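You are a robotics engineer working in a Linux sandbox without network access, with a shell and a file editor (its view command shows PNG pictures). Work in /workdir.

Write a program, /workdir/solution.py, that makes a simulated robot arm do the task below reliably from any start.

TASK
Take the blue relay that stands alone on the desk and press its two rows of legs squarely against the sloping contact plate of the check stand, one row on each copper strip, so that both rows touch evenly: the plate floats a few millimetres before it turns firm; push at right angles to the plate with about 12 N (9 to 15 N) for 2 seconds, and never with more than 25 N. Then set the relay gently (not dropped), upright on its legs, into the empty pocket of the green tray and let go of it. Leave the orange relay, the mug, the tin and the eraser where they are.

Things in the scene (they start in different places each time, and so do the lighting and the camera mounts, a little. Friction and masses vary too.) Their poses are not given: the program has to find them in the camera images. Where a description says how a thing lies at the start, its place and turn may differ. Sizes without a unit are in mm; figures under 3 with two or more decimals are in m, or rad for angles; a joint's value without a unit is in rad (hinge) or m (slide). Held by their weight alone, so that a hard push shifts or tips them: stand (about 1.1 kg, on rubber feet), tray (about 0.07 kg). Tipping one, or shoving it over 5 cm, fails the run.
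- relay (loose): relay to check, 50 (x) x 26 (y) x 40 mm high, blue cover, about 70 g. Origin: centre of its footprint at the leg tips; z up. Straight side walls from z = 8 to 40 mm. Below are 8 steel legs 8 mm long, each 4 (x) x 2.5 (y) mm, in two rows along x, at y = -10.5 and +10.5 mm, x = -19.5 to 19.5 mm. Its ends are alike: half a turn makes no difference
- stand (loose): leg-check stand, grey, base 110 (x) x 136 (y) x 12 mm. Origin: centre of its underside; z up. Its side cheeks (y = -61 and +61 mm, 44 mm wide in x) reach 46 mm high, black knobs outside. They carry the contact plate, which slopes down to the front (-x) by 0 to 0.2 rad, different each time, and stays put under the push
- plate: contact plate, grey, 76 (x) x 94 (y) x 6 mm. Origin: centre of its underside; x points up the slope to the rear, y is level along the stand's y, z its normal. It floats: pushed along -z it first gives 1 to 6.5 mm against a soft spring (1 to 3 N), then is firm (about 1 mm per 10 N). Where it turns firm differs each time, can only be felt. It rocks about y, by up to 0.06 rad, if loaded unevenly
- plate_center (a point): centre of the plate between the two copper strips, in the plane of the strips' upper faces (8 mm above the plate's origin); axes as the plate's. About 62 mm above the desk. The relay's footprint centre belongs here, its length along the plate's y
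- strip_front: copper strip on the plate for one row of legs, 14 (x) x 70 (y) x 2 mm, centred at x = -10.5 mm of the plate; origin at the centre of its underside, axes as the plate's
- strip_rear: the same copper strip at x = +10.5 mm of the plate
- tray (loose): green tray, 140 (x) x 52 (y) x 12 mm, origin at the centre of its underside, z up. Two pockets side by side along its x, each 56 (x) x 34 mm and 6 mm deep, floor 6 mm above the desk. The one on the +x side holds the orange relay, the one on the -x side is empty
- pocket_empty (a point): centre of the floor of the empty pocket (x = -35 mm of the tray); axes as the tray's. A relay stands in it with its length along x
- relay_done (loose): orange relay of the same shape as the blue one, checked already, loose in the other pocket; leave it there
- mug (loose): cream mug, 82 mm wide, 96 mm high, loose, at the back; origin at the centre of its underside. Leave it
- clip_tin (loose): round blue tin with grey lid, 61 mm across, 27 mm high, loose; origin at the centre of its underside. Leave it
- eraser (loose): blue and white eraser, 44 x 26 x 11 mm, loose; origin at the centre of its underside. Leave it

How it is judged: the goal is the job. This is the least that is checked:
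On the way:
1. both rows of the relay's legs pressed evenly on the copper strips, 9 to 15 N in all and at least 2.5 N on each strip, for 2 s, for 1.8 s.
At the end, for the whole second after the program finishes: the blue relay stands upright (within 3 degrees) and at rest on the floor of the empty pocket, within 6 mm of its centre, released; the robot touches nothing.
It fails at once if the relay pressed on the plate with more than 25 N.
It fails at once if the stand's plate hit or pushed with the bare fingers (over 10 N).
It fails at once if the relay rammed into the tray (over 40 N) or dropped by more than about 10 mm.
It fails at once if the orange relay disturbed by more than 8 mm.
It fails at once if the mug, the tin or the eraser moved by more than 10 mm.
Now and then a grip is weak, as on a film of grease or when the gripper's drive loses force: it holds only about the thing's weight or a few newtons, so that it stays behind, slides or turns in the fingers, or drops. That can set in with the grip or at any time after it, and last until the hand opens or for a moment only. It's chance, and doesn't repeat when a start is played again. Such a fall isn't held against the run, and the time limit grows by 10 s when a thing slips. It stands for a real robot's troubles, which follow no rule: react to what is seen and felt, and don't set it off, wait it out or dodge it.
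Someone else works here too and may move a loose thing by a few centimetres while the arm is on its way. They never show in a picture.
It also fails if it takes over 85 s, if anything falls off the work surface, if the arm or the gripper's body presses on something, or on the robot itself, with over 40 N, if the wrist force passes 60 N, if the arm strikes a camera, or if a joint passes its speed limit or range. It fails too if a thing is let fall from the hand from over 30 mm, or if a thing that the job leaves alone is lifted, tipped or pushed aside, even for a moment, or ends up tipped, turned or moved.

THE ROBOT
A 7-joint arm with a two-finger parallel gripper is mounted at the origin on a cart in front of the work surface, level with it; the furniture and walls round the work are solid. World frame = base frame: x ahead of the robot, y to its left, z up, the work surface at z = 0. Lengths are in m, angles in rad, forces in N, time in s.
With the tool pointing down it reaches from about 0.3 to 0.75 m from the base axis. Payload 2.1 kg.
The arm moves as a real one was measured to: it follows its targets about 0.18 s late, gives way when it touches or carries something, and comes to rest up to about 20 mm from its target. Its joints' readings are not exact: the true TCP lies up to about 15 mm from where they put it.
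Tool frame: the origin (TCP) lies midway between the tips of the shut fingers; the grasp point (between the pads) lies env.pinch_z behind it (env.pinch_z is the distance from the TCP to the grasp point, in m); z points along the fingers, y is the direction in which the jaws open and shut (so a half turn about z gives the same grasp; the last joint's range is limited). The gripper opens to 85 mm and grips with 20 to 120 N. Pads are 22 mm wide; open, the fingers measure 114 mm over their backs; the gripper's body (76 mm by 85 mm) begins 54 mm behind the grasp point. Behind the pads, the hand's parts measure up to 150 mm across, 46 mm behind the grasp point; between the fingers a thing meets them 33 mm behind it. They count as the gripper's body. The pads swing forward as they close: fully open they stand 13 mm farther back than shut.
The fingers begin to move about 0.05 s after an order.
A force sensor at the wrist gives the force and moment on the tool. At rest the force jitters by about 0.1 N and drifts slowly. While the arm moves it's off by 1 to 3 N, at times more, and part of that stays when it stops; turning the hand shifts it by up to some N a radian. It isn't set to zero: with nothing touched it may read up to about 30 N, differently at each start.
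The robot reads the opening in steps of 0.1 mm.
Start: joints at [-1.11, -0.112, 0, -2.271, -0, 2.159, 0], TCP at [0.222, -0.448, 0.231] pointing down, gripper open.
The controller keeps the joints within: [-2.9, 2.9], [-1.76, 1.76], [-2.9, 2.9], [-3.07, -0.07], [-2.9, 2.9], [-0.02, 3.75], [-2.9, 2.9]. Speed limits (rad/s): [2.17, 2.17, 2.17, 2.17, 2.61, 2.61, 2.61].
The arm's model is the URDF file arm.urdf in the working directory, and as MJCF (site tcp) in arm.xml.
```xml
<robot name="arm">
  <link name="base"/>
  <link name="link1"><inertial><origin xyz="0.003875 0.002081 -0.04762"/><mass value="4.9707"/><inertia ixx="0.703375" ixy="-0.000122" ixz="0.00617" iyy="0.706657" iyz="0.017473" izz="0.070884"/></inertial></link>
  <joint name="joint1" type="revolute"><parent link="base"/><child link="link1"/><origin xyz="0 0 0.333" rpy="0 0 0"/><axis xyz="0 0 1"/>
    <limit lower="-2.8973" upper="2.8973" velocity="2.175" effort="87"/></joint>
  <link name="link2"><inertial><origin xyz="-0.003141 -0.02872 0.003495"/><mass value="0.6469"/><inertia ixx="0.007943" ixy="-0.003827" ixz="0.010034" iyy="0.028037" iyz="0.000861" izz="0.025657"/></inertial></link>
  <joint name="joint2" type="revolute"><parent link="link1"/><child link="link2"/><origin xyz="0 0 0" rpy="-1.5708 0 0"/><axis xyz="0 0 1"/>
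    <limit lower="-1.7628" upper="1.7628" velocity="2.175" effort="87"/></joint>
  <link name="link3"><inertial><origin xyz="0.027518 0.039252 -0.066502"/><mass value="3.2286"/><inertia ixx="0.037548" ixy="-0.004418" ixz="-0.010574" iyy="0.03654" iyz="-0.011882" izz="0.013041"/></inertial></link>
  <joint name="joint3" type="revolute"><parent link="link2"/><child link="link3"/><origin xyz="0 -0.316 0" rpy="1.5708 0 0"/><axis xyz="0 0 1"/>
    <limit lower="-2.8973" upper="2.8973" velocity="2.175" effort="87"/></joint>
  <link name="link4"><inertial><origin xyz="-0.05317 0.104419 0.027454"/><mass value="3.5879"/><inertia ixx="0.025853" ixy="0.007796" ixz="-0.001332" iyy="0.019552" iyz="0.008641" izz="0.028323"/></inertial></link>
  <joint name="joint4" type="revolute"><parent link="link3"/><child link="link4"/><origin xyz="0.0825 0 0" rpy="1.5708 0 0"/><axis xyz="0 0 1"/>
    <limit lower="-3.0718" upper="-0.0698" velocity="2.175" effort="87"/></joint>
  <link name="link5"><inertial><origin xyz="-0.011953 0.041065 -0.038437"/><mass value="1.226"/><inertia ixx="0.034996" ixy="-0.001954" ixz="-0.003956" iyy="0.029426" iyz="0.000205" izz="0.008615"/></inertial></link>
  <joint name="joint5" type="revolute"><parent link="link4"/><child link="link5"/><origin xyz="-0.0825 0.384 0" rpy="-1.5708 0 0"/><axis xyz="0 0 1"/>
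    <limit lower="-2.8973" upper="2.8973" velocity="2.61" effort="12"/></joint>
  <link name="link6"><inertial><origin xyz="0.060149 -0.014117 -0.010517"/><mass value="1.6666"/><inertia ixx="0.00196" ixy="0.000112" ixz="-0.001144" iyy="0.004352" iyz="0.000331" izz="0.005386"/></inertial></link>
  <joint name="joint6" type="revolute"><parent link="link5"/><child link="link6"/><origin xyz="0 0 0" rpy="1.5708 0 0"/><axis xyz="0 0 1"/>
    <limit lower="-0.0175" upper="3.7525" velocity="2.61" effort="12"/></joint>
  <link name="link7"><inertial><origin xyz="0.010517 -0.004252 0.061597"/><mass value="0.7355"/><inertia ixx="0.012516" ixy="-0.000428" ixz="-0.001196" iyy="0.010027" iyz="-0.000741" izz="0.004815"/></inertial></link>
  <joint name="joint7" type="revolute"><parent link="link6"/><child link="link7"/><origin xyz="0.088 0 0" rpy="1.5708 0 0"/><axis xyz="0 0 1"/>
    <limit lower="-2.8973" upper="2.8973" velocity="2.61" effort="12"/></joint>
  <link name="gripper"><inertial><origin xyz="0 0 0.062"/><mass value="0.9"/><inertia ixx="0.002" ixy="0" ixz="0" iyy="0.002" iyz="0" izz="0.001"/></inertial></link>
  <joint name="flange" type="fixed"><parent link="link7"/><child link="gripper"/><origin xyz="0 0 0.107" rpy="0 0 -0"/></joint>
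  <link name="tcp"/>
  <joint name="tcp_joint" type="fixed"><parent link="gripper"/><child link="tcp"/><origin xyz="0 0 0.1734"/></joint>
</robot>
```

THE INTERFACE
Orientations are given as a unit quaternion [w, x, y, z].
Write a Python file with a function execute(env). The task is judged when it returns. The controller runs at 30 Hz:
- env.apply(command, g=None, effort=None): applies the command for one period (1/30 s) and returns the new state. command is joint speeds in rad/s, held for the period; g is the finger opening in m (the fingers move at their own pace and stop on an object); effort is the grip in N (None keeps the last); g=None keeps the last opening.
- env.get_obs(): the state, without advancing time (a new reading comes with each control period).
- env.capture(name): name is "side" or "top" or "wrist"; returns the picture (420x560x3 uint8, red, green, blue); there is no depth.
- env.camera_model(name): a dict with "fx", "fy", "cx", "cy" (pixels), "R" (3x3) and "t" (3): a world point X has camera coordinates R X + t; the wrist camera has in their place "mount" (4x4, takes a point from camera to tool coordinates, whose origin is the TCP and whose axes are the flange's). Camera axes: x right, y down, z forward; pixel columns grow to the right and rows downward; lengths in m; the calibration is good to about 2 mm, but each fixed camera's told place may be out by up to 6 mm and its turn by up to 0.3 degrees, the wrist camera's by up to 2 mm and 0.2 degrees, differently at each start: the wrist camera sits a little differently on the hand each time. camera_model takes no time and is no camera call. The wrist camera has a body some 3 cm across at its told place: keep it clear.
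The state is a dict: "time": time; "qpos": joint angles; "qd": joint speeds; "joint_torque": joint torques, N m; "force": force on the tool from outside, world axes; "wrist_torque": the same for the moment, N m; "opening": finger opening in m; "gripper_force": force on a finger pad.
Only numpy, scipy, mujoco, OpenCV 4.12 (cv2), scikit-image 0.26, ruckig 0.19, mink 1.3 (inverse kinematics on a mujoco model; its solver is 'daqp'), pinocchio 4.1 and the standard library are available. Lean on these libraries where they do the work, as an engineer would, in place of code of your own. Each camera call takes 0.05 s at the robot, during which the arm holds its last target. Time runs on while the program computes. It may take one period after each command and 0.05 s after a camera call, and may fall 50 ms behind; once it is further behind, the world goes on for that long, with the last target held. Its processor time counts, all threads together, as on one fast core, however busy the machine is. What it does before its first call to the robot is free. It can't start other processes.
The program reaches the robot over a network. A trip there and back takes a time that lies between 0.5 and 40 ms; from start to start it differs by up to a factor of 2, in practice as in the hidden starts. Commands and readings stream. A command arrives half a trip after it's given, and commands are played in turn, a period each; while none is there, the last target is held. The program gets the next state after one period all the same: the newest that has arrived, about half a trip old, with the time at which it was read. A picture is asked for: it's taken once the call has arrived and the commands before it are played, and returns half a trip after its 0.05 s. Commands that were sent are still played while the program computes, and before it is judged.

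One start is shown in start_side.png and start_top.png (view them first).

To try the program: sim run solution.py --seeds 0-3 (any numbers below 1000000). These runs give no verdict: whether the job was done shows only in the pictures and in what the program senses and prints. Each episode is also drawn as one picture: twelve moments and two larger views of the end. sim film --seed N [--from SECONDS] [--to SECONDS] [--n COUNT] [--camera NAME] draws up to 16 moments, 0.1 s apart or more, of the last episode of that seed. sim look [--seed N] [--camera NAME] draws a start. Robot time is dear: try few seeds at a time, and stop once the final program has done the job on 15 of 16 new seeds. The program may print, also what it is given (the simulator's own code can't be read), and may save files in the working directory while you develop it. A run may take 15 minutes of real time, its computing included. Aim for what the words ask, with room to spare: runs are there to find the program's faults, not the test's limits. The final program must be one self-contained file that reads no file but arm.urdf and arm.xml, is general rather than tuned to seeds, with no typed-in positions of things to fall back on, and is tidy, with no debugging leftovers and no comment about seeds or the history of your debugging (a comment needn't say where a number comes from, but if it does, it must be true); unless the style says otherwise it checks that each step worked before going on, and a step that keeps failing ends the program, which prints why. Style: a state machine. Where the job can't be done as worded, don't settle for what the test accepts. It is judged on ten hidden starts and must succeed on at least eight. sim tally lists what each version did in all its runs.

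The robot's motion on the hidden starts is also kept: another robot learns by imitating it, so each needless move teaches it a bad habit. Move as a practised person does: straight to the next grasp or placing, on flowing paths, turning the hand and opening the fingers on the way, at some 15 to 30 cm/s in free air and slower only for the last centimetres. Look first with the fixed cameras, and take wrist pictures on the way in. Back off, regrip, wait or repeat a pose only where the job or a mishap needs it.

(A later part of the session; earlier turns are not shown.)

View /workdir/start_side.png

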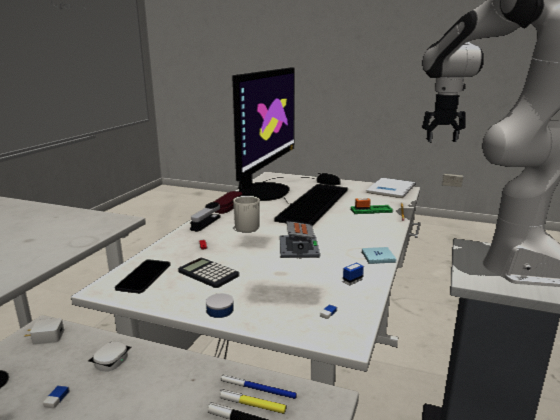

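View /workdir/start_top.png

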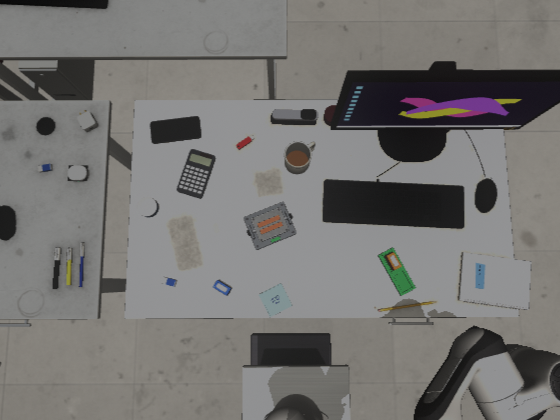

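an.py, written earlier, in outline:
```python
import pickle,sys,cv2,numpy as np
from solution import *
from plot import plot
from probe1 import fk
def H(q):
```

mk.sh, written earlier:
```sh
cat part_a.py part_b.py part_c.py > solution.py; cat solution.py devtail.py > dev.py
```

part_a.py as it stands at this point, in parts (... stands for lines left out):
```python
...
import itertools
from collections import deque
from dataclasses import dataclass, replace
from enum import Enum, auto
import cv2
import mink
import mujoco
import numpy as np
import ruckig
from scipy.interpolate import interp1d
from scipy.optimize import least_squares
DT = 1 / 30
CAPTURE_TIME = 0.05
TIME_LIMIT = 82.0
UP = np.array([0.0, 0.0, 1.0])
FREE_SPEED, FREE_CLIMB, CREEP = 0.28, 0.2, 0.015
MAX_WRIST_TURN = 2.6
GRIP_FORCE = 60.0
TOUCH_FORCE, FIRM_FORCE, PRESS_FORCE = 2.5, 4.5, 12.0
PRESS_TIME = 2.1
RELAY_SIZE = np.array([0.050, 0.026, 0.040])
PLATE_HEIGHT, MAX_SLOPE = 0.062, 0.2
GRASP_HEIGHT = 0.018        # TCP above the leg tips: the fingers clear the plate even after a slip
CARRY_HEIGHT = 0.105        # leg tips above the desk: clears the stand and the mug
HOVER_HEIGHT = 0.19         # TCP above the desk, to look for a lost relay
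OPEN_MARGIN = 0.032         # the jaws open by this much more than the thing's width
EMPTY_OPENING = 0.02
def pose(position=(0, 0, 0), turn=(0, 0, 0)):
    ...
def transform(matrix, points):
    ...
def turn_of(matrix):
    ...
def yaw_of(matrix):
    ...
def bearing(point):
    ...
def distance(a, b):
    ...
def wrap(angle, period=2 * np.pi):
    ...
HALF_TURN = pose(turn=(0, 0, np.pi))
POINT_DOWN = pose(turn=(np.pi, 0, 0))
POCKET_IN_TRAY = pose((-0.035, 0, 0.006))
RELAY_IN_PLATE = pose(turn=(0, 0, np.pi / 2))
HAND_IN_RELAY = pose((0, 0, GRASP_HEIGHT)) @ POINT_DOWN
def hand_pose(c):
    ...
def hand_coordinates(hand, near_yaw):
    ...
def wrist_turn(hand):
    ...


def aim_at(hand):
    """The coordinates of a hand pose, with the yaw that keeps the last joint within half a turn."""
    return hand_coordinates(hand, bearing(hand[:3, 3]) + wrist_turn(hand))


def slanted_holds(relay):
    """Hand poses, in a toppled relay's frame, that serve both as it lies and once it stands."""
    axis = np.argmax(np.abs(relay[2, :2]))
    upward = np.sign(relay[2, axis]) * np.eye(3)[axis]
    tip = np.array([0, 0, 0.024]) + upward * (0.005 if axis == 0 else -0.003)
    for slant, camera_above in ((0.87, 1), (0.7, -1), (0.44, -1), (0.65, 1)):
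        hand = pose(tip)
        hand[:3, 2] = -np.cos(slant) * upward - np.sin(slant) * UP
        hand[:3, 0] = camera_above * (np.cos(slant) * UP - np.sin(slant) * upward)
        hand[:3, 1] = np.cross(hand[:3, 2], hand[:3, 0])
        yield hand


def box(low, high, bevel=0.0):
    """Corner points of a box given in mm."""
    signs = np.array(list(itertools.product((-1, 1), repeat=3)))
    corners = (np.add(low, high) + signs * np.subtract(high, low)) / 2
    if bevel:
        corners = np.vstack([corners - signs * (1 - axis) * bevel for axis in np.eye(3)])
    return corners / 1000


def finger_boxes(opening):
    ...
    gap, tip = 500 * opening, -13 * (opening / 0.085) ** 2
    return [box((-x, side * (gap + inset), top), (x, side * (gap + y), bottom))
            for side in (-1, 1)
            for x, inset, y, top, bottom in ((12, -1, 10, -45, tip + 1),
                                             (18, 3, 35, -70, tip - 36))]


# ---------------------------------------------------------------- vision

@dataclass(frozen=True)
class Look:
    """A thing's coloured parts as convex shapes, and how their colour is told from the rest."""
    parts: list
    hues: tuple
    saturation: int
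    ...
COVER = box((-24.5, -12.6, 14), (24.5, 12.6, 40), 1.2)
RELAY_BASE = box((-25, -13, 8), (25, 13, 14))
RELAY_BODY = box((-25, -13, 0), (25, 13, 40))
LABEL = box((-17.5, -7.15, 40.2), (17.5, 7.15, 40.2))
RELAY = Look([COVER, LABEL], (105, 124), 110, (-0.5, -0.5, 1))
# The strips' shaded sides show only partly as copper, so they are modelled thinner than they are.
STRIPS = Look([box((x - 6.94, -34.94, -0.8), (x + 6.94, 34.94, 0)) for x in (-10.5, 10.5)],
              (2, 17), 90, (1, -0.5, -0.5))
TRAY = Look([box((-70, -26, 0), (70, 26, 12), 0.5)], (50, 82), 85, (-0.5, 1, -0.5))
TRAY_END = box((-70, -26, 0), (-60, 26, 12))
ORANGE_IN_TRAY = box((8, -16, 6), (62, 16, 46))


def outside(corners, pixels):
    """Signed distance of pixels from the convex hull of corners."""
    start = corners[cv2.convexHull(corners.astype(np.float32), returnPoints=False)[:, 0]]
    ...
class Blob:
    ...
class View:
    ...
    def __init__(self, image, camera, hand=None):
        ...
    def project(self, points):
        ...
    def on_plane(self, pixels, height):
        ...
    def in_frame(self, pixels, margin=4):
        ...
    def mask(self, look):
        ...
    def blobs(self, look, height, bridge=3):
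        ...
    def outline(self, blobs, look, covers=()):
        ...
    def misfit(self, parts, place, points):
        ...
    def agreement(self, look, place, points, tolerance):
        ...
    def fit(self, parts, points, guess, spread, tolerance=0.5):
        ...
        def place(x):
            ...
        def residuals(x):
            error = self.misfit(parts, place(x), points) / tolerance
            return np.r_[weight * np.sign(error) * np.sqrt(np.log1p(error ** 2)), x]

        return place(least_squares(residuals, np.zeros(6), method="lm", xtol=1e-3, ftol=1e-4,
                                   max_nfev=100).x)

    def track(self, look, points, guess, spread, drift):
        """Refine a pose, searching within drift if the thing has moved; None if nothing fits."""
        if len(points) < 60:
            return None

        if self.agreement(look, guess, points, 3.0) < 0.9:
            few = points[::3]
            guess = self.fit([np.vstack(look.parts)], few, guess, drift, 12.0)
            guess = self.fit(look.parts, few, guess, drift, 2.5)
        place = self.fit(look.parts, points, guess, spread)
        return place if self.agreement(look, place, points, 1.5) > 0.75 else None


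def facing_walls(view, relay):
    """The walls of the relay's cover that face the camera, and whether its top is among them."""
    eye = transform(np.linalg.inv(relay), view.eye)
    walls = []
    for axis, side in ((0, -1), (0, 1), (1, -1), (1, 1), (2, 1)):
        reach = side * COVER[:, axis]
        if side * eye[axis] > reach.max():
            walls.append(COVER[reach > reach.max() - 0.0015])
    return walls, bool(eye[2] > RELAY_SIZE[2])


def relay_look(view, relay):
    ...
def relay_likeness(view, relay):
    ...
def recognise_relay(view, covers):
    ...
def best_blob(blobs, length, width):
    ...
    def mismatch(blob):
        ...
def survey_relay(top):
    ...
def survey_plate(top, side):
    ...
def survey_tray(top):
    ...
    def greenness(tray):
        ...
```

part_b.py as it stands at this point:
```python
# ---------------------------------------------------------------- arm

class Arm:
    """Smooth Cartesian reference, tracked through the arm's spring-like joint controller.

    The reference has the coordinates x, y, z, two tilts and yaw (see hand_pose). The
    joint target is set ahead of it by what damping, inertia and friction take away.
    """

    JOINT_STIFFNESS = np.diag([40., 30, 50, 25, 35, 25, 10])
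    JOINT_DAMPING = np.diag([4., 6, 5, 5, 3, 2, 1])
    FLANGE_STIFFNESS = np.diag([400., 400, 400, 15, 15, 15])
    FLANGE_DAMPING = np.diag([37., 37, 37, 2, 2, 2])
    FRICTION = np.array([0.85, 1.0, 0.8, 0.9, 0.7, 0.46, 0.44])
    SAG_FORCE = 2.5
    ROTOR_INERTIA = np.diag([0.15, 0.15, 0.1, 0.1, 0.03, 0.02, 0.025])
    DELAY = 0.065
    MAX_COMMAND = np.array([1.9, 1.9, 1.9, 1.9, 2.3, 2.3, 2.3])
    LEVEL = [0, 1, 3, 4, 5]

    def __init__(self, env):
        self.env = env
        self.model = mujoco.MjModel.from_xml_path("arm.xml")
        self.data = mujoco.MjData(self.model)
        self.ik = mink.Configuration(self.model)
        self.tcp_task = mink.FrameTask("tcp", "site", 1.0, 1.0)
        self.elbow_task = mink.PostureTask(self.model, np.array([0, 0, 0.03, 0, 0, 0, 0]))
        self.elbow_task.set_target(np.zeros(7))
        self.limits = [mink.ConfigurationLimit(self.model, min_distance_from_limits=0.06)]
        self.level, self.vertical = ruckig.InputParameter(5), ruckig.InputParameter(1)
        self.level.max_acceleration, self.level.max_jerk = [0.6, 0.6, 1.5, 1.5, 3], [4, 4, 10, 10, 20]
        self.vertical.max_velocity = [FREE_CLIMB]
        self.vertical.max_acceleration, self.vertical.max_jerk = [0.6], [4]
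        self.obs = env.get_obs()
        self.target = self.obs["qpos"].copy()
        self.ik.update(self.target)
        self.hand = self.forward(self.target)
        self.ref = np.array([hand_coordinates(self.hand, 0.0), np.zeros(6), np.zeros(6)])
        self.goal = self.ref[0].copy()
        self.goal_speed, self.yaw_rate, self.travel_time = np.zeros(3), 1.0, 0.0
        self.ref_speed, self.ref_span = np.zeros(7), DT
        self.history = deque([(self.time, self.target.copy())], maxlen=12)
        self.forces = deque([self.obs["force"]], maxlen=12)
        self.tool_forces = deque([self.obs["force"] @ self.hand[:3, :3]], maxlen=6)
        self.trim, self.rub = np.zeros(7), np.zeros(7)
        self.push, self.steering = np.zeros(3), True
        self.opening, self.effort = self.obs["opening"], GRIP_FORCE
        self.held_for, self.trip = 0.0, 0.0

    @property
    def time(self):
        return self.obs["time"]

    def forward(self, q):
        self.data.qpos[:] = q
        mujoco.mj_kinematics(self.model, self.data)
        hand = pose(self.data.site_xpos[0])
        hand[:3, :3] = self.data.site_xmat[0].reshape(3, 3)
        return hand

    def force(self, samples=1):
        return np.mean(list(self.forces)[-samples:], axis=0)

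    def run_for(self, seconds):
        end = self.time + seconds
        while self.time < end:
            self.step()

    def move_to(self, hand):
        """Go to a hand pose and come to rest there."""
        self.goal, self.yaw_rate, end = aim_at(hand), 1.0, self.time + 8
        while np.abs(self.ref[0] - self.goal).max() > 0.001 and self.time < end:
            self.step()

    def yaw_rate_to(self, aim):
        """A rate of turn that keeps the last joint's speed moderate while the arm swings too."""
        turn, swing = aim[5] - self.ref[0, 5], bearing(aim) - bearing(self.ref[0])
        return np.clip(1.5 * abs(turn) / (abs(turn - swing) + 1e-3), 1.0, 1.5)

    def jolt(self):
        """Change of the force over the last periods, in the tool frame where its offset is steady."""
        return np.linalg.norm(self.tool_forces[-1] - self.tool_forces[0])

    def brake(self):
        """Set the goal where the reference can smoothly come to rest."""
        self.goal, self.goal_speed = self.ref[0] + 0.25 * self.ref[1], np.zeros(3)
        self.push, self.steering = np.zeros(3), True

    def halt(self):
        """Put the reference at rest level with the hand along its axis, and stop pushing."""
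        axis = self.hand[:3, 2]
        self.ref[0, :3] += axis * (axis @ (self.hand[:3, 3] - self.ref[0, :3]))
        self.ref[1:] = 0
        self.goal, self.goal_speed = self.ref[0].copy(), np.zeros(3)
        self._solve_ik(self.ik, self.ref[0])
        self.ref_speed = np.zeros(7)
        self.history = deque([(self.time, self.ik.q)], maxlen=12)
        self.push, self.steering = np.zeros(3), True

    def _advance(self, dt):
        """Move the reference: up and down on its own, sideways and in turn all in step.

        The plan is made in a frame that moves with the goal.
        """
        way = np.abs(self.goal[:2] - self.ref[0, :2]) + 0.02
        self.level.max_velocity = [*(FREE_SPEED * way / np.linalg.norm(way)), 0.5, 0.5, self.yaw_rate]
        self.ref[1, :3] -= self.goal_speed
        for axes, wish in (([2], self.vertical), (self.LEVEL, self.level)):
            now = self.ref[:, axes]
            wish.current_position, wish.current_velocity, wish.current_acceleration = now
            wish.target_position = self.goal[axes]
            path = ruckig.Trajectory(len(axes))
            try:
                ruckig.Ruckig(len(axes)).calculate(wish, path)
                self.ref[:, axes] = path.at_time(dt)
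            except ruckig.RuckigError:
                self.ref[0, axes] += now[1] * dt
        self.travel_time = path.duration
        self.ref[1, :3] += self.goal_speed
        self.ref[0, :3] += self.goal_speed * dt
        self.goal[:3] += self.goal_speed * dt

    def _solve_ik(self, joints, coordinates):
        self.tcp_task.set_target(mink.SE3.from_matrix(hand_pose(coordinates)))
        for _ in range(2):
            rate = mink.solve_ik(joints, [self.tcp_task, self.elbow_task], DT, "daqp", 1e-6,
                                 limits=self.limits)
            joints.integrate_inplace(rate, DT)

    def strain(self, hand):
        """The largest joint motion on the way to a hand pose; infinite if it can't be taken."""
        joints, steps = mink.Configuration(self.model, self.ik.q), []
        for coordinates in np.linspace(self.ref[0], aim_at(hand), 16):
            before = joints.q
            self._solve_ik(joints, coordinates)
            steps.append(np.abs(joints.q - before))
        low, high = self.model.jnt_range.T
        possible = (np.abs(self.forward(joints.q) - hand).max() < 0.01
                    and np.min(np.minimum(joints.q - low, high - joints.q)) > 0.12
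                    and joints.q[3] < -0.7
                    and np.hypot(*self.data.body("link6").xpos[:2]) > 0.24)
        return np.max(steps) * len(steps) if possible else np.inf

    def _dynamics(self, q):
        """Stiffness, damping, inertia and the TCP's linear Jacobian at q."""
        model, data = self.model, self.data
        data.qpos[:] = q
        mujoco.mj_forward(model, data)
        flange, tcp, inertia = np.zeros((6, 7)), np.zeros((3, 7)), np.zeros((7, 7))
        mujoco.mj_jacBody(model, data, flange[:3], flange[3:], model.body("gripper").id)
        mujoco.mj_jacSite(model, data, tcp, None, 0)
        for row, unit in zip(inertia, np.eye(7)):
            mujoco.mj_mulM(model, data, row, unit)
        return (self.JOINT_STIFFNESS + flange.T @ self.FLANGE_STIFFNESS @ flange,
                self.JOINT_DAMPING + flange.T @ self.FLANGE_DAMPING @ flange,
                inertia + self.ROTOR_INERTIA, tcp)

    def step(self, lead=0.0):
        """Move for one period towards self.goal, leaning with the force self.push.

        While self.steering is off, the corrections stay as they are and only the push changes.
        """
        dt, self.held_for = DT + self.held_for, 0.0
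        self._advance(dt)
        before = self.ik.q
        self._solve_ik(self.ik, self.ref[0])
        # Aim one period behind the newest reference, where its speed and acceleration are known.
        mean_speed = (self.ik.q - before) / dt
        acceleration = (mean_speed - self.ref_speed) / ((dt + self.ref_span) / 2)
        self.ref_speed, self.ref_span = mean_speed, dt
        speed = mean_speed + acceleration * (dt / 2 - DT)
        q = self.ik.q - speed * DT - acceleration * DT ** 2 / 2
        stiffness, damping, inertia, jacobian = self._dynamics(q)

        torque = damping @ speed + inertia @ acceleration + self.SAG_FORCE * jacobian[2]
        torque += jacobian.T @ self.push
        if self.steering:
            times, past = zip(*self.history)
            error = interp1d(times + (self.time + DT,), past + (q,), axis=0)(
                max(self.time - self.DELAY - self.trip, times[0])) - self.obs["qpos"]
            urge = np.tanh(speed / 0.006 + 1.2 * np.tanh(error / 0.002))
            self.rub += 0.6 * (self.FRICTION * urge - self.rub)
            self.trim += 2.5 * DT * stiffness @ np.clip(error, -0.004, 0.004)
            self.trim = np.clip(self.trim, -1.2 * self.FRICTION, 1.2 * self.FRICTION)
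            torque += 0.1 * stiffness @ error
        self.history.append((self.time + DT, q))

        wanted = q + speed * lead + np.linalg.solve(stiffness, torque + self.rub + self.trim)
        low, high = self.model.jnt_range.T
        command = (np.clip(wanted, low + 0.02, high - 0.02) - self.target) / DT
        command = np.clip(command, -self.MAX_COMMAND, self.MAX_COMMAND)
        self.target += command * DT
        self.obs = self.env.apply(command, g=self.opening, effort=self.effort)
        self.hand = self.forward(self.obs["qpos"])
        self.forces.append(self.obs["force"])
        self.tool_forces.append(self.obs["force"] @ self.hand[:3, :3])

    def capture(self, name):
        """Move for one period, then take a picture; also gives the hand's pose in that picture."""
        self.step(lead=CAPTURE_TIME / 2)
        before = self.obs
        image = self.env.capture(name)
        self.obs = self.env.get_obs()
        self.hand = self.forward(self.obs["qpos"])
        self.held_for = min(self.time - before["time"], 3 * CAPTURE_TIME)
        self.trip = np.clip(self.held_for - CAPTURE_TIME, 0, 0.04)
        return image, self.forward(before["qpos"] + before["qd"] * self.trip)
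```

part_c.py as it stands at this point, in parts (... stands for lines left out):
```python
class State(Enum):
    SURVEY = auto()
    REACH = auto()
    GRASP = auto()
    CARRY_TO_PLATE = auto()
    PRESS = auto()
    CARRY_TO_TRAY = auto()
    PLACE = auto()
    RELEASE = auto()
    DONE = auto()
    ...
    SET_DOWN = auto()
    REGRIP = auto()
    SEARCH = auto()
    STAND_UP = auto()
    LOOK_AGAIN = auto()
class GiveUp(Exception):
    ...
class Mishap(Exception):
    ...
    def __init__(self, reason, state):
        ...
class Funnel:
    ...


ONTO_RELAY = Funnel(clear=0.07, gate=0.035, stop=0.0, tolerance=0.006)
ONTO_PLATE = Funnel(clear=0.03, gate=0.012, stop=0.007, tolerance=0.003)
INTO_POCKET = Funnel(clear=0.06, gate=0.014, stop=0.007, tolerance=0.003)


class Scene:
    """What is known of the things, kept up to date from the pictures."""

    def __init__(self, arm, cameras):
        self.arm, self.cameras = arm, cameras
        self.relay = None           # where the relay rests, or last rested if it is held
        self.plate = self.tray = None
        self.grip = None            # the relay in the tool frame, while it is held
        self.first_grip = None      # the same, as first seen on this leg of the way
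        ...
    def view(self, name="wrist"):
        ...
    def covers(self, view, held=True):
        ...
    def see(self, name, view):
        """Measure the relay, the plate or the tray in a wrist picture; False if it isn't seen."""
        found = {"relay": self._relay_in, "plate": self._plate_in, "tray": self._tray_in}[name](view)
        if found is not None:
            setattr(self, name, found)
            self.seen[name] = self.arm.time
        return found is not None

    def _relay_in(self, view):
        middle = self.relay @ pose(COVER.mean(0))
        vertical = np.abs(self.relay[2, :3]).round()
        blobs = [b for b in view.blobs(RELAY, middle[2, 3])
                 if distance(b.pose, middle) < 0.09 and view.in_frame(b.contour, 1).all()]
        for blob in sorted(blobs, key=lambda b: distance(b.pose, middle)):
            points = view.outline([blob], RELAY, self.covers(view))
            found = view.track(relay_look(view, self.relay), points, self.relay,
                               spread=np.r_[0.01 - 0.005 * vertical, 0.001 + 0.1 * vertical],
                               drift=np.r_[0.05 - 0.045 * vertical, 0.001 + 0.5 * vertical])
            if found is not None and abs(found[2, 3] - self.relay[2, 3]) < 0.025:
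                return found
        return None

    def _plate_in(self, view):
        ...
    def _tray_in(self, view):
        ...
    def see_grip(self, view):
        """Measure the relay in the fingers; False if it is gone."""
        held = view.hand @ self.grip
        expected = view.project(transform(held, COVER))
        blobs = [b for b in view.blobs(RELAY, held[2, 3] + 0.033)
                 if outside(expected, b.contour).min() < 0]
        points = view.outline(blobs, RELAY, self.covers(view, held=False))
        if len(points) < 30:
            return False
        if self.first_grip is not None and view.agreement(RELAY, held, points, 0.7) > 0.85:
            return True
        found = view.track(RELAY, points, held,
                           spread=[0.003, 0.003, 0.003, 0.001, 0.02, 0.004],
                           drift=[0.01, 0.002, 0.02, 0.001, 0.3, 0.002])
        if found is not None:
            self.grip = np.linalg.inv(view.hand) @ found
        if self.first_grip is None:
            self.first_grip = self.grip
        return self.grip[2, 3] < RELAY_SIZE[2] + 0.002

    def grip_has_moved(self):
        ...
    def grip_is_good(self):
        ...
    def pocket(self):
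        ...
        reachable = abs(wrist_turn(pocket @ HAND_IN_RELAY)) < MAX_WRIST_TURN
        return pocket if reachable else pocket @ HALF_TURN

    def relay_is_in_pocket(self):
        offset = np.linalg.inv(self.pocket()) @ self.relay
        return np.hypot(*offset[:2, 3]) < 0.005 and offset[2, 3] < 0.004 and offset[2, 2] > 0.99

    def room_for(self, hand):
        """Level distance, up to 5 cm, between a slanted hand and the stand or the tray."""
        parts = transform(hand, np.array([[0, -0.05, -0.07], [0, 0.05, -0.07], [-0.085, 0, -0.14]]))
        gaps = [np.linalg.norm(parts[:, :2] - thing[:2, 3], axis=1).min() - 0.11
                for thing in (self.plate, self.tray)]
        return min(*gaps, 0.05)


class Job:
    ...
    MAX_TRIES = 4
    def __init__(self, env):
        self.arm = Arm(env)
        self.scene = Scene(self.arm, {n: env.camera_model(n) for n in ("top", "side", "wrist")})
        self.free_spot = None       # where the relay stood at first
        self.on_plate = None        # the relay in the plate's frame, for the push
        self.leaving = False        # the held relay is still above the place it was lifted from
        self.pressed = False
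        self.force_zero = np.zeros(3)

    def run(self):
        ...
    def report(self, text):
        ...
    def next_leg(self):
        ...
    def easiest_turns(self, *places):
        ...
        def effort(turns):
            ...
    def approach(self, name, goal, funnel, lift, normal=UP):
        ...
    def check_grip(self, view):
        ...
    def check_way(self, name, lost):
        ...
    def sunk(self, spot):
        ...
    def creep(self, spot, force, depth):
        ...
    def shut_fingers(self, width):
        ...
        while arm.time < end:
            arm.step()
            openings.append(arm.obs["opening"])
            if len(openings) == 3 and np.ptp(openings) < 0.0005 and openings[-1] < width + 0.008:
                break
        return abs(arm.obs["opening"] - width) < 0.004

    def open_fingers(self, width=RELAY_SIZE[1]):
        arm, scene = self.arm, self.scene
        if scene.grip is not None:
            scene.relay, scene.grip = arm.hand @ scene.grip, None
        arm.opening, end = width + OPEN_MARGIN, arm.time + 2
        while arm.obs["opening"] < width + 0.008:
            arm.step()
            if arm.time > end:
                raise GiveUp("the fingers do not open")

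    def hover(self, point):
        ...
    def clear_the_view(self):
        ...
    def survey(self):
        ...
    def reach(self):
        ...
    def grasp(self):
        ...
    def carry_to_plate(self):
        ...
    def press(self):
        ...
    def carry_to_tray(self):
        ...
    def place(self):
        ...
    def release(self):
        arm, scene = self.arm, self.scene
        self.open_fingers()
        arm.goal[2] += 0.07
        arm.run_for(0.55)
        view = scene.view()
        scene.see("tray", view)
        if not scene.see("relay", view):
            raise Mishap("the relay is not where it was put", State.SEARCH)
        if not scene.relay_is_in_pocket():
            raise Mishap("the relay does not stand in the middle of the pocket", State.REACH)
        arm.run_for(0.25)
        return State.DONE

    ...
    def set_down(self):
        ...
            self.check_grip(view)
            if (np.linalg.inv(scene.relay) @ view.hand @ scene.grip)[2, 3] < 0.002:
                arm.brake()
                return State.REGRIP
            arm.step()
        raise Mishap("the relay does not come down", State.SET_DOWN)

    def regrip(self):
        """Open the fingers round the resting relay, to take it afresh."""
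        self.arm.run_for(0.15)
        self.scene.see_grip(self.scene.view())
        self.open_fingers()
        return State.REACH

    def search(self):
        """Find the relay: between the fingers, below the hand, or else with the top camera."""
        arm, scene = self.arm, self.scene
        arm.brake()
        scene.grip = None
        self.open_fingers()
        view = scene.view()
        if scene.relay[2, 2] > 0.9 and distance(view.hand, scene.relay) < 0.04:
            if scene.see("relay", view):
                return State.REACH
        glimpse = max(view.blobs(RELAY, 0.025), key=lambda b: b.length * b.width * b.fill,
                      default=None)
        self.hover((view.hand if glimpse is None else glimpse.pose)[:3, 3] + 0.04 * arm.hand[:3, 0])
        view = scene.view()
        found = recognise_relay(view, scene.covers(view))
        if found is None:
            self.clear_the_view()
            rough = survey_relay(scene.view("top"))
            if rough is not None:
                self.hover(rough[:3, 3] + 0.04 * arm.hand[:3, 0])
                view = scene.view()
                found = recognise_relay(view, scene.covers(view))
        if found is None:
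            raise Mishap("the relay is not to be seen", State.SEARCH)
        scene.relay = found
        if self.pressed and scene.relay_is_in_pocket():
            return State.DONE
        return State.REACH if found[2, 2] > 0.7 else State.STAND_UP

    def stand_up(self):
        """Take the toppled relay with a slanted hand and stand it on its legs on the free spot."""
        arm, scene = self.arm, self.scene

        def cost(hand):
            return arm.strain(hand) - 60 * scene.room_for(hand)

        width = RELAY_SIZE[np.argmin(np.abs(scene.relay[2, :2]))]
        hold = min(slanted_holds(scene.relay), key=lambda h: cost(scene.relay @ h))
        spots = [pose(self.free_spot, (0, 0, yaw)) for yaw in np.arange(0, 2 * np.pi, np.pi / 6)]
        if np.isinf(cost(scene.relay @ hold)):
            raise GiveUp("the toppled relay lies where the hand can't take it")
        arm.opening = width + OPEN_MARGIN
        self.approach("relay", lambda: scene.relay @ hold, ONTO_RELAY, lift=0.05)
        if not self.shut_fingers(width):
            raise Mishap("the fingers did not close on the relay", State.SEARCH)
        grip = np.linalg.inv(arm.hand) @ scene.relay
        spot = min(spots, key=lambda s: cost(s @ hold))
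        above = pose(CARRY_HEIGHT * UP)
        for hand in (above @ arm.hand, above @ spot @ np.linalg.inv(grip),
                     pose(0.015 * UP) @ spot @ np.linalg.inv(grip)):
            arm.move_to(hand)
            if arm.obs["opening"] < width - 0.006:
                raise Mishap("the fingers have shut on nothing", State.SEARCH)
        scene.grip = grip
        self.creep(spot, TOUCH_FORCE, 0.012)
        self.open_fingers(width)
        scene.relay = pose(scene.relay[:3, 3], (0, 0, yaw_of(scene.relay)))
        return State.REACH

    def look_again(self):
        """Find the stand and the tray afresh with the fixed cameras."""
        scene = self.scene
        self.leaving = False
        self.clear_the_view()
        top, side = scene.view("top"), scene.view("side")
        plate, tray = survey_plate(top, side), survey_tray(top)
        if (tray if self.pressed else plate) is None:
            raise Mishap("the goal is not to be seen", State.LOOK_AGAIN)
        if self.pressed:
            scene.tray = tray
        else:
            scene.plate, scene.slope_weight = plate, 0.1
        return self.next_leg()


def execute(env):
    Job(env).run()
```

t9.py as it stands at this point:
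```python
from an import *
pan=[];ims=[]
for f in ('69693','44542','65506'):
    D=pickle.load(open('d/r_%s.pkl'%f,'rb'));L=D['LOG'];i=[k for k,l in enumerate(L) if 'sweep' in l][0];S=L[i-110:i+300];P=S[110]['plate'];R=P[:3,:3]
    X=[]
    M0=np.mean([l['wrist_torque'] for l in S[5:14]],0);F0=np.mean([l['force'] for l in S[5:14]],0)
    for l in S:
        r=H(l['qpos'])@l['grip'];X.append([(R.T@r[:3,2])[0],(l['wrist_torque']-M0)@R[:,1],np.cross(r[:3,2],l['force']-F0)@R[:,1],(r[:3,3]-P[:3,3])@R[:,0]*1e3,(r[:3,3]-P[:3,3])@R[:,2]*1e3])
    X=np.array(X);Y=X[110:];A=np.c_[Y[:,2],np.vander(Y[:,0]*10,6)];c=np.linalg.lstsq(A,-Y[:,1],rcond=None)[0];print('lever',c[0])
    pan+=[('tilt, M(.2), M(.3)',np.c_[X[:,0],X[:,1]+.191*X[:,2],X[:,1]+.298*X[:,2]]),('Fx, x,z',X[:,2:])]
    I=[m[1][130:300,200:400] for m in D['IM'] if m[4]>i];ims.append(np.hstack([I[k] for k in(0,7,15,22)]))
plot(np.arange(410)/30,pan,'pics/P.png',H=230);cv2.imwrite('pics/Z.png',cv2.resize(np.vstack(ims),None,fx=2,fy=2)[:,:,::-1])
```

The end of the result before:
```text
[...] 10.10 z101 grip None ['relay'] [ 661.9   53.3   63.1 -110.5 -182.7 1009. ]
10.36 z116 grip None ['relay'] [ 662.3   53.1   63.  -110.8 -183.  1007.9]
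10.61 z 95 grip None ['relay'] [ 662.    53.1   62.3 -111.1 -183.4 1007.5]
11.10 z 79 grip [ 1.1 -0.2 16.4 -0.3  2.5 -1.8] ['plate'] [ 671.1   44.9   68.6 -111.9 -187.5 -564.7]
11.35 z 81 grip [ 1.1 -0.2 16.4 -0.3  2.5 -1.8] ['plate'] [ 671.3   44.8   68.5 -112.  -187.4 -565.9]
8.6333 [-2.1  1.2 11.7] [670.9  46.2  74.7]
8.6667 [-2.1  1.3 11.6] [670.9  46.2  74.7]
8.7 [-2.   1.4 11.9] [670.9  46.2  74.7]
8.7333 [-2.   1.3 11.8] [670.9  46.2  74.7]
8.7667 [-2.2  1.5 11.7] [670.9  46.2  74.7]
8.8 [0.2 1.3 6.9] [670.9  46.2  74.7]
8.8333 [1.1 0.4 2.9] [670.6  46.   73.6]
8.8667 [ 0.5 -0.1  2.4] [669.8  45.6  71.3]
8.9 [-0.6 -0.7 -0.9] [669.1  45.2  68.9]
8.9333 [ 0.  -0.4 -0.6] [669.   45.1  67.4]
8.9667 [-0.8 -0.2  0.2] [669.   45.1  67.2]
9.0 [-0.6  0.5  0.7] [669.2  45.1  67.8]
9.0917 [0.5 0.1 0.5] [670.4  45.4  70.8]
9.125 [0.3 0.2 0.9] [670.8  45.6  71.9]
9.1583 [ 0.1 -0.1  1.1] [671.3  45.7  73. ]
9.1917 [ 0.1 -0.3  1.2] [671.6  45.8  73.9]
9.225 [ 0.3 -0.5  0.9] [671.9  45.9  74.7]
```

```bash
cd /workdir; python3 - <<'E'
def sub(f,a,b,n=1):
    s=open(f).read(); assert a in s,(f,a); open(f,'w').write(s.replace(a,b))
def cut(f,a,b,new):
    s=open(f).read(); i=s.index(a); j=s.index(b,i); open(f,'w').write(s[:i]+new+s[j:])
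A='part_a.py';B='part_b.py';C='part_c.py'
cut(A,'def slanted_holds','def box(low','''def toppled_holds(relay, slants):
    """Hand poses in a toppled relay's frame, the jaws across its level sides.

    A slant is the hand's lean towards the relay's top, with 1 for the camera on that side, else -1.
    """
    axis = np.argmax(np.abs(relay[2, :2]))
    upward = np.sign(relay[2, axis]) * np.eye(3)[axis]
    tip = np.array([0, 0, 0.024]) + upward * (0.005 if axis == 0 else -0.003)
    for slant, camera_side in slants:
        hand = pose(tip)
        hand[:3, 2] = -np.cos(slant) * upward - np.sin(slant) * UP
        hand[:3, 0] = -camera_side * (np.cos(slant) * UP - np.sin(slant) * upward)
        hand[:3, 1] = np.cross(hand[:3, 2], hand[:3, 0])
        yield hand


''')
sub(A,'''# ---------------------------------------------------------------- vision
''','''def hand_points(opening):
    """Points spread through the fingers, the gripper's body and the wrist camera."""
    boxes = finger_boxes(opening) + [box((-38, -45, -170), (38, 45, -70)),
                                     box((-100, -5, -160), (-70, 30, -125))]
    shares = np.array(list(itertools.product(np.linspace(0, 1, 4), repeat=3)))
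    return np.vstack([b.min(0) + shares * np.ptp(b, axis=0) for b in boxes])


def level(matrix):
    """The same place and yaw, without tilt."""
    return pose(matrix[:3, 3], (0, 0, yaw_of(matrix)))


# ---------------------------------------------------------------- vision
''')
sub(A,'TRAY_END =','STAND_BELOW_PLATE = box((-55, -78, -62), (55, 78, 8))\nTRAY_END =')
sub(B,'''        return np.clip(1.5 * abs(turn)''','''        if np.linalg.norm(aim[3:5] - self.ref[0, 3:5]) > 0.4:
            return 0.9
        return np.clip(1.5 * abs(turn)''')
sub(B,'2.3, 2.3, 2.3','2.2, 2.2, 2.2')
sub(B,'''        self.goal, self.yaw_rate, end = aim_at(hand), 1.0, self.time + 8
''','''        self.goal, end = aim_at(hand), self.time + 8
        self.yaw_rate = self.yaw_rate_to(self.goal)
''')
sub(C,'''                 if distance(b.pose, middle) < 0.09 and view.in_frame(b.contour, 1).all()]''','''                 if distance(b.pose, middle) < 0.09 and view.in_frame(b.contour, 1).mean() > 0.8]''')
cut(C,'''        if self.first_grip is not None and view.agreement''','''        if found is not None:
            self.grip =''','''        if self.first_grip is not None and view.agreement(RELAY, held, points, 0.7) > 0.85:
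            return True
        if view.agreement(RELAY, held, points, 8.0) < 0.9 or self.first_grip is not None:
            # It has slid along the pads or turned between them: start from the likeliest way.
            ways = [view.hand @ pose((0, 0, slide), (0, pitch, 0)) @ self.grip
                    for slide in np.arange(-0.018, 0.025, 0.003) for pitch in np.arange(-3, 4) * 0.15]
            held = min(ways, key=lambda way: np.sum(np.log1p(
                (view.misfit(RELAY.parts, way, points[::4]) / 4) ** 2)))
        found = view.track(RELAY, points, held,
                           spread=[0.003, 0.003, 0.003, 0.001, 0.03, 0.004],
                           drift=[0.005, 0.002, 0.005, 0.001, 0.1, 0.002], reach=4.0)
''')
sub(A,'def track(self, look, points, guess, spread, drift):','def track(self, look, points, guess, spread, drift, reach=None):')
cut(A,'    def track(','def facing_walls','''    def track(self, look, points, guess, spread, drift=None):
        """Refine a pose, searching within drift if the thing has moved; None if nothing fits."""
        if len(points) < 60:
            return None
        if drift is not None and self.agreement(look, guess, points, 3.0) < 0.9:
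            few = points[::3]
            guess = self.fit([np.vstack(look.parts)], few, guess, drift, 12.0)
            guess = self.fit(look.parts, few, guess, drift, 2.5)
        place = self.fit(look.parts, points, guess, spread)
        return place if self.agreement(look, place, points, 1.5) > 0.75 else None


''')
cut(C,'''        found = view.track(RELAY, points, held,''','''        if found is not None:
            self.grip =''','''        held = view.fit(RELAY.parts, points[::3], held, [0.005, 0.003, 0.005, 0.001, 0.1, 0.004], 4.0)
        found = view.track(RELAY, points, held, spread=[0.003, 0.003, 0.003, 0.001, 0.03, 0.004])
''')
cut(C,'    def room_for','class Job','''    def room_for(self, hand, opening):
        """The least distance of a hand in that pose from the stand, the tray and the orange relay."""
        points = transform(hand, hand_points(opening))
        gaps = []
        for place, shape in ((level(self.plate), STAND_BELOW_PLATE), (self.tray, TRAY.parts[0]),
                             (self.tray, ORANGE_IN_TRAY)):
            local = transform(np.linalg.inv(place), points)
            gaps.append(np.maximum(shape.min(0) - local, local - shape.max(0)).max(1).min())
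        return min(gaps)


''')
sub(C,'''    def open_fingers(self, width=RELAY_SIZE[1]):
        arm, scene = self.arm, self.scene
        if scene.grip is not None:
            scene.relay, scene.grip = arm.hand @ scene.grip, None
        arm.opening, end = width + OPEN_MARGIN, arm.time + 2
''','''    def open_fingers(self, width=RELAY_SIZE[1], margin=OPEN_MARGIN):
        arm = self.arm
        arm.opening, end = width + margin, arm.time + 2
''')
sub(C,'''        self.open_fingers()
        arm.goal[2] += 0.07''','''        scene.relay, scene.grip = arm.hand @ scene.grip, None
        self.open_fingers()
        arm.goal[2] += 0.07''')
cut(C,'    def regrip(self)','    def search(self)','''    def regrip(self):
        """Open round the resting relay and move along the pads to take it afresh.

        The fingers open only a little at first, so that the relay can't slide down the plate.
        """
        arm, scene = self.arm, self.scene
        self.regrips += 1
        arm.run_for(0.2)
        self.open_fingers(margin=0.011 * min(self.regrips, 3))
        if not scene.see_grip(scene.view()):
            raise Mishap("the relay is not between the fingers", State.SEARCH)
        centred = scene.grip.copy()
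        centred[1, 3] = 0
        scene.relay, scene.grip = arm.hand @ centred, None
        if scene.relay[2, 2] < 0.9:
            raise Mishap("the relay is not on its legs", State.SEARCH)
        arm.move_to(scene.relay @ HAND_IN_RELAY)
        return State.GRASP

''')
sub(C,"        self.pressed = False\n","        self.pressed, self.regrips = False, 0\n")
cut(C,'    def stand_up(self)','    def look_again(self)','''    def stand_up(self):
        """Take the toppled relay with a slanted hand and stand it on its legs on the free spot.

        If there is no room for that, it is first laid on the free spot with an upright hand.
        """
        arm, scene = self.arm, self.scene
        width = RELAY_SIZE[np.argmin(np.abs(scene.relay[2, :2]))]

        def cost(hand):
            room = scene.room_for(hand, width + OPEN_MARGIN)
            return arm.strain(hand) + 100 * max(0.03 - room, 0) + 100 * (room < 0.01)

        def best_hold(relay, slants):
            return min(((cost(relay @ hold), hold) for hold in toppled_holds(relay, slants)),
                       key=lambda pair: pair[0])

        price, hold = best_hold(scene.relay, STANDING_SLANTS)
        slanted = price < 100
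        if not slanted:
            price, hold = best_hold(scene.relay, UPRIGHT_SLANTS)
        if np.isinf(price):
            raise GiveUp("the toppled relay lies where the hand can't take it")
        arm.opening = width + OPEN_MARGIN
        self.approach("relay", lambda: scene.relay @ hold, ONTO_RELAY, lift=0.05)
        if not self.shut_fingers(width):
            raise Mishap("the fingers did not close on the relay", State.SEARCH)

        # The frame "foot" is the one that is put level on the free spot.
        body = transform(scene.relay, RELAY_BODY)
        foot = scene.relay if slanted else pose((*body.mean(0)[:2], body[:, 2].min()))
        hand_in_foot, relay_in_foot = np.linalg.inv(foot) @ arm.hand, np.linalg.inv(foot) @ scene.relay
        spots = [pose(self.free_spot, (0, 0, yaw)) for yaw in np.arange(0, 2 * np.pi, np.pi / 4)]
        spot = min(spots, key=lambda s: cost(s @ hand_in_foot) + (
            0 if slanted else best_hold(s @ relay_in_foot, STANDING_SLANTS[:2])[0]))
        above = pose(CARRY_HEIGHT * UP)
        for hand in (above @ arm.hand, above @ spot @ hand_in_foot,
                     pose(0.015 * UP) @ spot @ hand_in_foot):
            arm.move_to(hand)
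            if arm.obs["opening"] < width - 0.006:
                raise Mishap("the fingers have shut on nothing", State.SEARCH)
        scene.grip = np.linalg.inv(hand_in_foot)
        self.creep(spot, TOUCH_FORCE, 0.012)
        scene.relay, scene.grip = level(arm.hand @ scene.grip) @ relay_in_foot, None
        self.open_fingers(width)
        return State.REACH if slanted else State.STAND_UP

''')
sub(C,'''

class Scene:''','''
STANDING_SLANTS = ((0.87, 1), (0.7, -1), (0.44, -1), (0.65, 1))
UPRIGHT_SLANTS = ((0.0, 1), (0.0, -1))


class Scene:''')
E
sh mk.sh; cat > t16.py <<'E'
from an import *
import time,types
r=pose(turn=(np.pi/2,0,0))
for h in toppled_holds(r,STANDING_SLANTS): print('camera z lying/standing',transform(r@h,np.array([-.085,0,-.141]))[2]*1e3+13,transform(h,np.array([-.085,0,-.141]))[2]*1e3)
for f,lo,hi in(('68119',7.9,8.8),('36085',8.9,9.7),('69693',4.7,5.3)):
    D=pickle.load(open('d/r_%s.pkl'%f,'rb'));L=D['LOG'];g=[l['grip'] for l in L if l['grip'] is not None][3]
    for n,im,a,b,k in D['IM']:
        if lo<a['time']<hi:
            s=Scene(types.SimpleNamespace(obs=a),None);s.grip=s.first_grip=g;v=View(im,D['cams'][n],H(a['qpos']));t=time.time();ok=s.see_grip(v);print(f,a['time'],ok,s.grip is not g,six(s.grip@POINT_DOWN),'%.0f ms'%((time.time()-t)*1e3))
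E
python3 t16.py
```

```text
camera z lying/standing 35.952583513672224 186.5806366359963
camera z lying/standing 172.6012518223166 49.823107981332896
camera z lying/standing 173.77483904462477 7.1535732006090464
camera z lying/standing 70.80697110785351 176.9984060854513
68119 7.9417 True True [ -0.1  -0.5   5.6  -0.4 -29.5  -5.4] 18 ms
68119 8.1583 True True [ -0.2  -0.7   6.3  -0.9 -30.4  -4.4] 19 ms
68119 8.3417 True True [ -0.1  -0.7   6.5  -0.8 -29.6  -5. ] 19 ms
68119 8.5333 True True [ -0.1  -0.7   6.5  -0.8 -29.6  -4.9] 19 ms
68119 8.7167 True True [ -0.4  -0.7   6.6  -0.8 -30.   -4.6] 20 ms
36085 9.0 True True [ 1.7 -1.4  0.3 -0.5  1.4 -1.9] 18 ms
36085 9.225 True True [ 0.2 -4.   6.2 -0.4 -6.2 -1.9] 32 ms
36085 9.4083 True False [-0.5 -0.2 16.7 -0.3 -5.2 -3.8] 27 ms
36085 9.6 True False [-0.5 -0.2 16.7 -0.3 -5.2 -3.8] 27 ms
69693 4.8417 True True [ -0.2   0.1  17.3  -0.7 -10.8  -4.2] 19 ms
69693 5.025 True True [ -0.5  -0.8  30.8  -0.7 -12.7  -4.7] 19 ms
69693 5.1083 False True [ 0.5 -0.5 46.2 -1.3 36.9 -2.1] 37 ms
```

```bash
cd /workdir; sed -i 's/^STANDING_SLANTS = .*/STANDING_SLANTS = ((0.87, -1), (0.7, 1), (0.44, 1), (0.65, -1))/' part_c.py; sh mk.sh; sed -i "s/^MODES=.*/MODES={66803:'drop',69693:'drop',68119:'drop',36085:'hold',44542:'drop',65506:'creep'}/" exp4.py; cat dev.py exp4.py > dev1.py; sim run dev1.py --seeds 3-8 | grep -v -e drawn -e SURVEY -e printed
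```

```text
seed 3: ran (39.52 s, 1.46 s of it while the program computed)
  peaks (forces smoothed over 0.04 s; joint_speed as a share of its limit): {'wrist_N': 11.57, 'joint_speed': 0.45}; upsets: ['relay was moved 25 mm at 0.7 s']
       TEST drop
      0.2 s  REACH
      2.1 s  GRASP
      2.5 s  CARRY_TO_PLATE
      5.3 s  PRESS
      8.9 s    pressed with 12.0 N
            slope 0.045 n=4 plate moved [-0.5  0.1 -5.8 -0.1  9.3  0.9] relay in plate [ 0.7 -0.3 -0.8  0.6 -9.8 -1.3]
      9.1 s  CARRY_TO_TRAY
     10.6 s    the relay is no longer in the fingers
     10.6 s  SEARCH
     17.4 s    the relay is not to be seen
     17.4 s  SEARCH
     24.1 s    the relay is not to be seen
     24.1 s  SEARCH
     30.8 s    the relay is not to be seen
     30.8 s  SEARCH
     37.6 s    the relay is not to be seen
     38.1 s  stopped: SEARCH keeps failing: the relay is not to be seen
    d/r_66803.pkl
seed 4: ran (29.01 s, 0.19 s of it while the program computed)
  peaks (forces smoothed over 0.04 s; joint_speed as a share of its limit): {'wrist_N': 11.41, 'joint_speed': 0.5}
       TEST drop
      0.2 s  REACH
      4.3 s  GRASP
      4.6 s  CARRY_TO_PLATE
            4.71 grip True [ -0.2   0.4  16.8  -0.4 -10.   -4.4] pad force 61 0.024624
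      6.7 s  PRESS
     10.2 s    pressed with 12.0 N
            slope 0.150 n=4 plate moved [ -0.7  -0.4  -5.8   0.  -15.3  -0.8] relay in plate [ 0.2  1.  -0.9  0.2 15.8  1.4]
     10.4 s  CARRY_TO_TRAY
     11.9 s    the fingers have shut on nothing
     11.9 s  SEARCH
     16.1 s    the relay is not to be seen
     16.1 s  SEARCH
     20.2 s    the relay is not to be seen
     20.2 s  SEARCH
     23.0 s    the relay is not to be seen
     23.0 s  SEARCH
     27.1 s    the relay is not to be seen
     27.6 s  stopped: SEARCH keeps failing: the relay is not to be seen
    d/r_69693.pkl
seed 5: stopped at 43.76 s: the program stopped with an error, or used up its computing time (43.76 s, 0.59 s of it while the program computed)
  peaks (forces smoothed over 0.04 s; joint_speed as a share of its limit): {'wrist_N': 11.54, 'joint_speed': 0.95}
    Traceback (most recent call last):
      File "/workdir/dev1.py", line 1249, in execute
        pickle.dump(dict(LOG=r.LOG,IM=r.IM,cams={n:env.camera_model(n) for n in('top','side','wrist')}),open(fn,'wb'))
        ~~~~~~~~~~~^^^^^^^^^^^^^^^^^^^^^^^^^^^^^^^^^^^^^^^^^^^^^^^^^^^^^^^^^^^^^^^^^^^^^^^^^^^^^^^^^^^^^^^^^^^^^^^^^^^
    OSError: [Errno 27] File too large
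       TEST drop
      0.2 s  REACH
      3.9 s  GRASP
      4.3 s  CARRY_TO_PLATE
            4.35 grip True [  0.1  -0.1  16.7  -0.3 -18.2  -2.2] pad force 61 0.024624
      6.4 s  PRESS
     10.0 s    pressed with 12.0 N
            slope 0.051 n=4 plate moved [-0.7  0.3 -6.1 -0.  -2.1  1.6] relay in plate [ 0.7 -0.6 -0.7 -1.   2.7 -2.1]
     10.2 s  CARRY_TO_TRAY
     11.7 s    the fingers have shut on nothing
     11.7 s  SEARCH
     13.0 s  STAND_UP
     17.0 s    the relay is not where it was thought to be
     17.0 s  SEARCH
     17.8 s  STAND_UP
     19.9 s    the hand met something on its way to the relay
     19.9 s  SEARCH
     22.0 s  STAND_UP
     23.8 s    the hand met something on its way to the relay
     23.8 s  SEARCH
     25.9 s  STAND_UP
     34.5 s  REACH
     38.0 s  GRASP
     38.4 s  CARRY_TO_TRAY
     41.7 s  PLACE
     42.7 s  RELEASE
     43.8 s  done: the relay is checked and stands in the pocket
            in pocket [-0.2 -3.5  1.3 -3.1 -1.2 21.6]
    d/r_68119.pkl
seed 6: ran (18.85 s, 0.06 s of it while the program computed)
  peaks (forces smoothed over 0.04 s; joint_speed as a share of its limit): {'wrist_N': 11.43, 'joint_speed': 0.59}
       TEST hold
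      0.2 s  REACH
      2.5 s  GRASP
      2.9 s  CARRY_TO_PLATE
      6.1 s  PRESS
      8.7 s    the push does not hold (4.5 N)
      8.7 s  REGRIP
      9.2 s  GRASP
      9.4 s  CARRY_TO_PLATE
            9.51 grip True [ 0.  -0.2 12.  -0.1 -5.4 -0.8] pad force 63 0.024624
      9.8 s  PRESS
     13.3 s    pressed with 12.0 N
            slope 0.223 n=5 plate moved [-0.3 -0.4 -4.5  0.  -2.3 -1.9] relay in plate [-0.  -0.5 -0.7 -2.1  2.5 -1.3]
     13.5 s  CARRY_TO_TRAY
     16.0 s  PLACE
     16.4 s  RELEASE
     17.5 s  done: the relay is checked and stands in the pocket
            in pocket [ 0.7  0.4  2.1  0.3 -0.3  1.1]
    d/r_36085.pkl
seed 7: ran (38.38 s, 0.27 s of it while the program computed)
  peaks (forces smoothed over 0.04 s; joint_speed as a share of its limit): {'wrist_N': 11.29, 'joint_speed': 0.65}
       TEST drop
      0.2 s  REACH
      2.6 s  GRASP
      2.9 s  CARRY_TO_PLATE
      5.3 s  PRESS
      8.7 s    pressed with 12.0 N
            slope 0.095 n=3 plate moved [-0.8 -0.1 -3.  -0.  -1.6 -0.7] relay in plate [ 0.6  0.6 -1.1  1.5  0.8  1.9]
      8.9 s  CARRY_TO_TRAY
     10.8 s    the fingers have shut on nothing
     10.8 s  SEARCH
     12.5 s  STAND_UP
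     20.1 s  STAND_UP
     29.2 s  REACH
     32.3 s  GRASP
     32.7 s  CARRY_TO_TRAY
            33.79 grip True [ 0.1  1.1 21.8 -0.3  6.1 -3.5] pad force 65 0.024168000000000002
     35.4 s  PLACE
     35.9 s  RELEASE
     37.0 s  done: the relay is checked and stands in the pocket
            in pocket [ 1.4  0.3  1.4  0.3 -2.  -1. ]
    d/r_44542.pkl
seed 8: ran (17.1 s)
  peaks (forces smoothed over 0.04 s; joint_speed as a share of its limit): {'wrist_N': 11.59, 'joint_speed': 0.47}; upsets: ['relay was moved 16 mm at 1.1 s']
       TEST creep
      0.2 s  REACH
      2.4 s  GRASP
      2.7 s  CARRY_TO_PLATE
      5.6 s  PRESS
      6.9 s    the plate does not turn firm: the relay slides
      6.9 s  REGRIP
            7.34 grip True [-0.1  3.9  5.9 -0.6 -2.5  3.5] pad force 0 0.03705
      7.6 s  GRASP
      7.9 s  CARRY_TO_PLATE
      8.2 s  PRESS
     11.8 s    pressed with 12.0 N
            slope 0.201 n=6 plate moved [-0.4  0.2 -5.9 -0.  -1.  -1.2] relay in plate [ 1.6 -0.4 -0.8 -0.6 -0.3 -0.4]
     12.0 s  CARRY_TO_TRAY
     14.3 s  PLACE
     14.7 s  RELEASE
     15.8 s  done: the relay is checked and stands in the pocket
            in pocket [ 0.7  0.9  1.5 -0.4  1.1 -7.9]
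    d/r_65506.pkl
6 run
```

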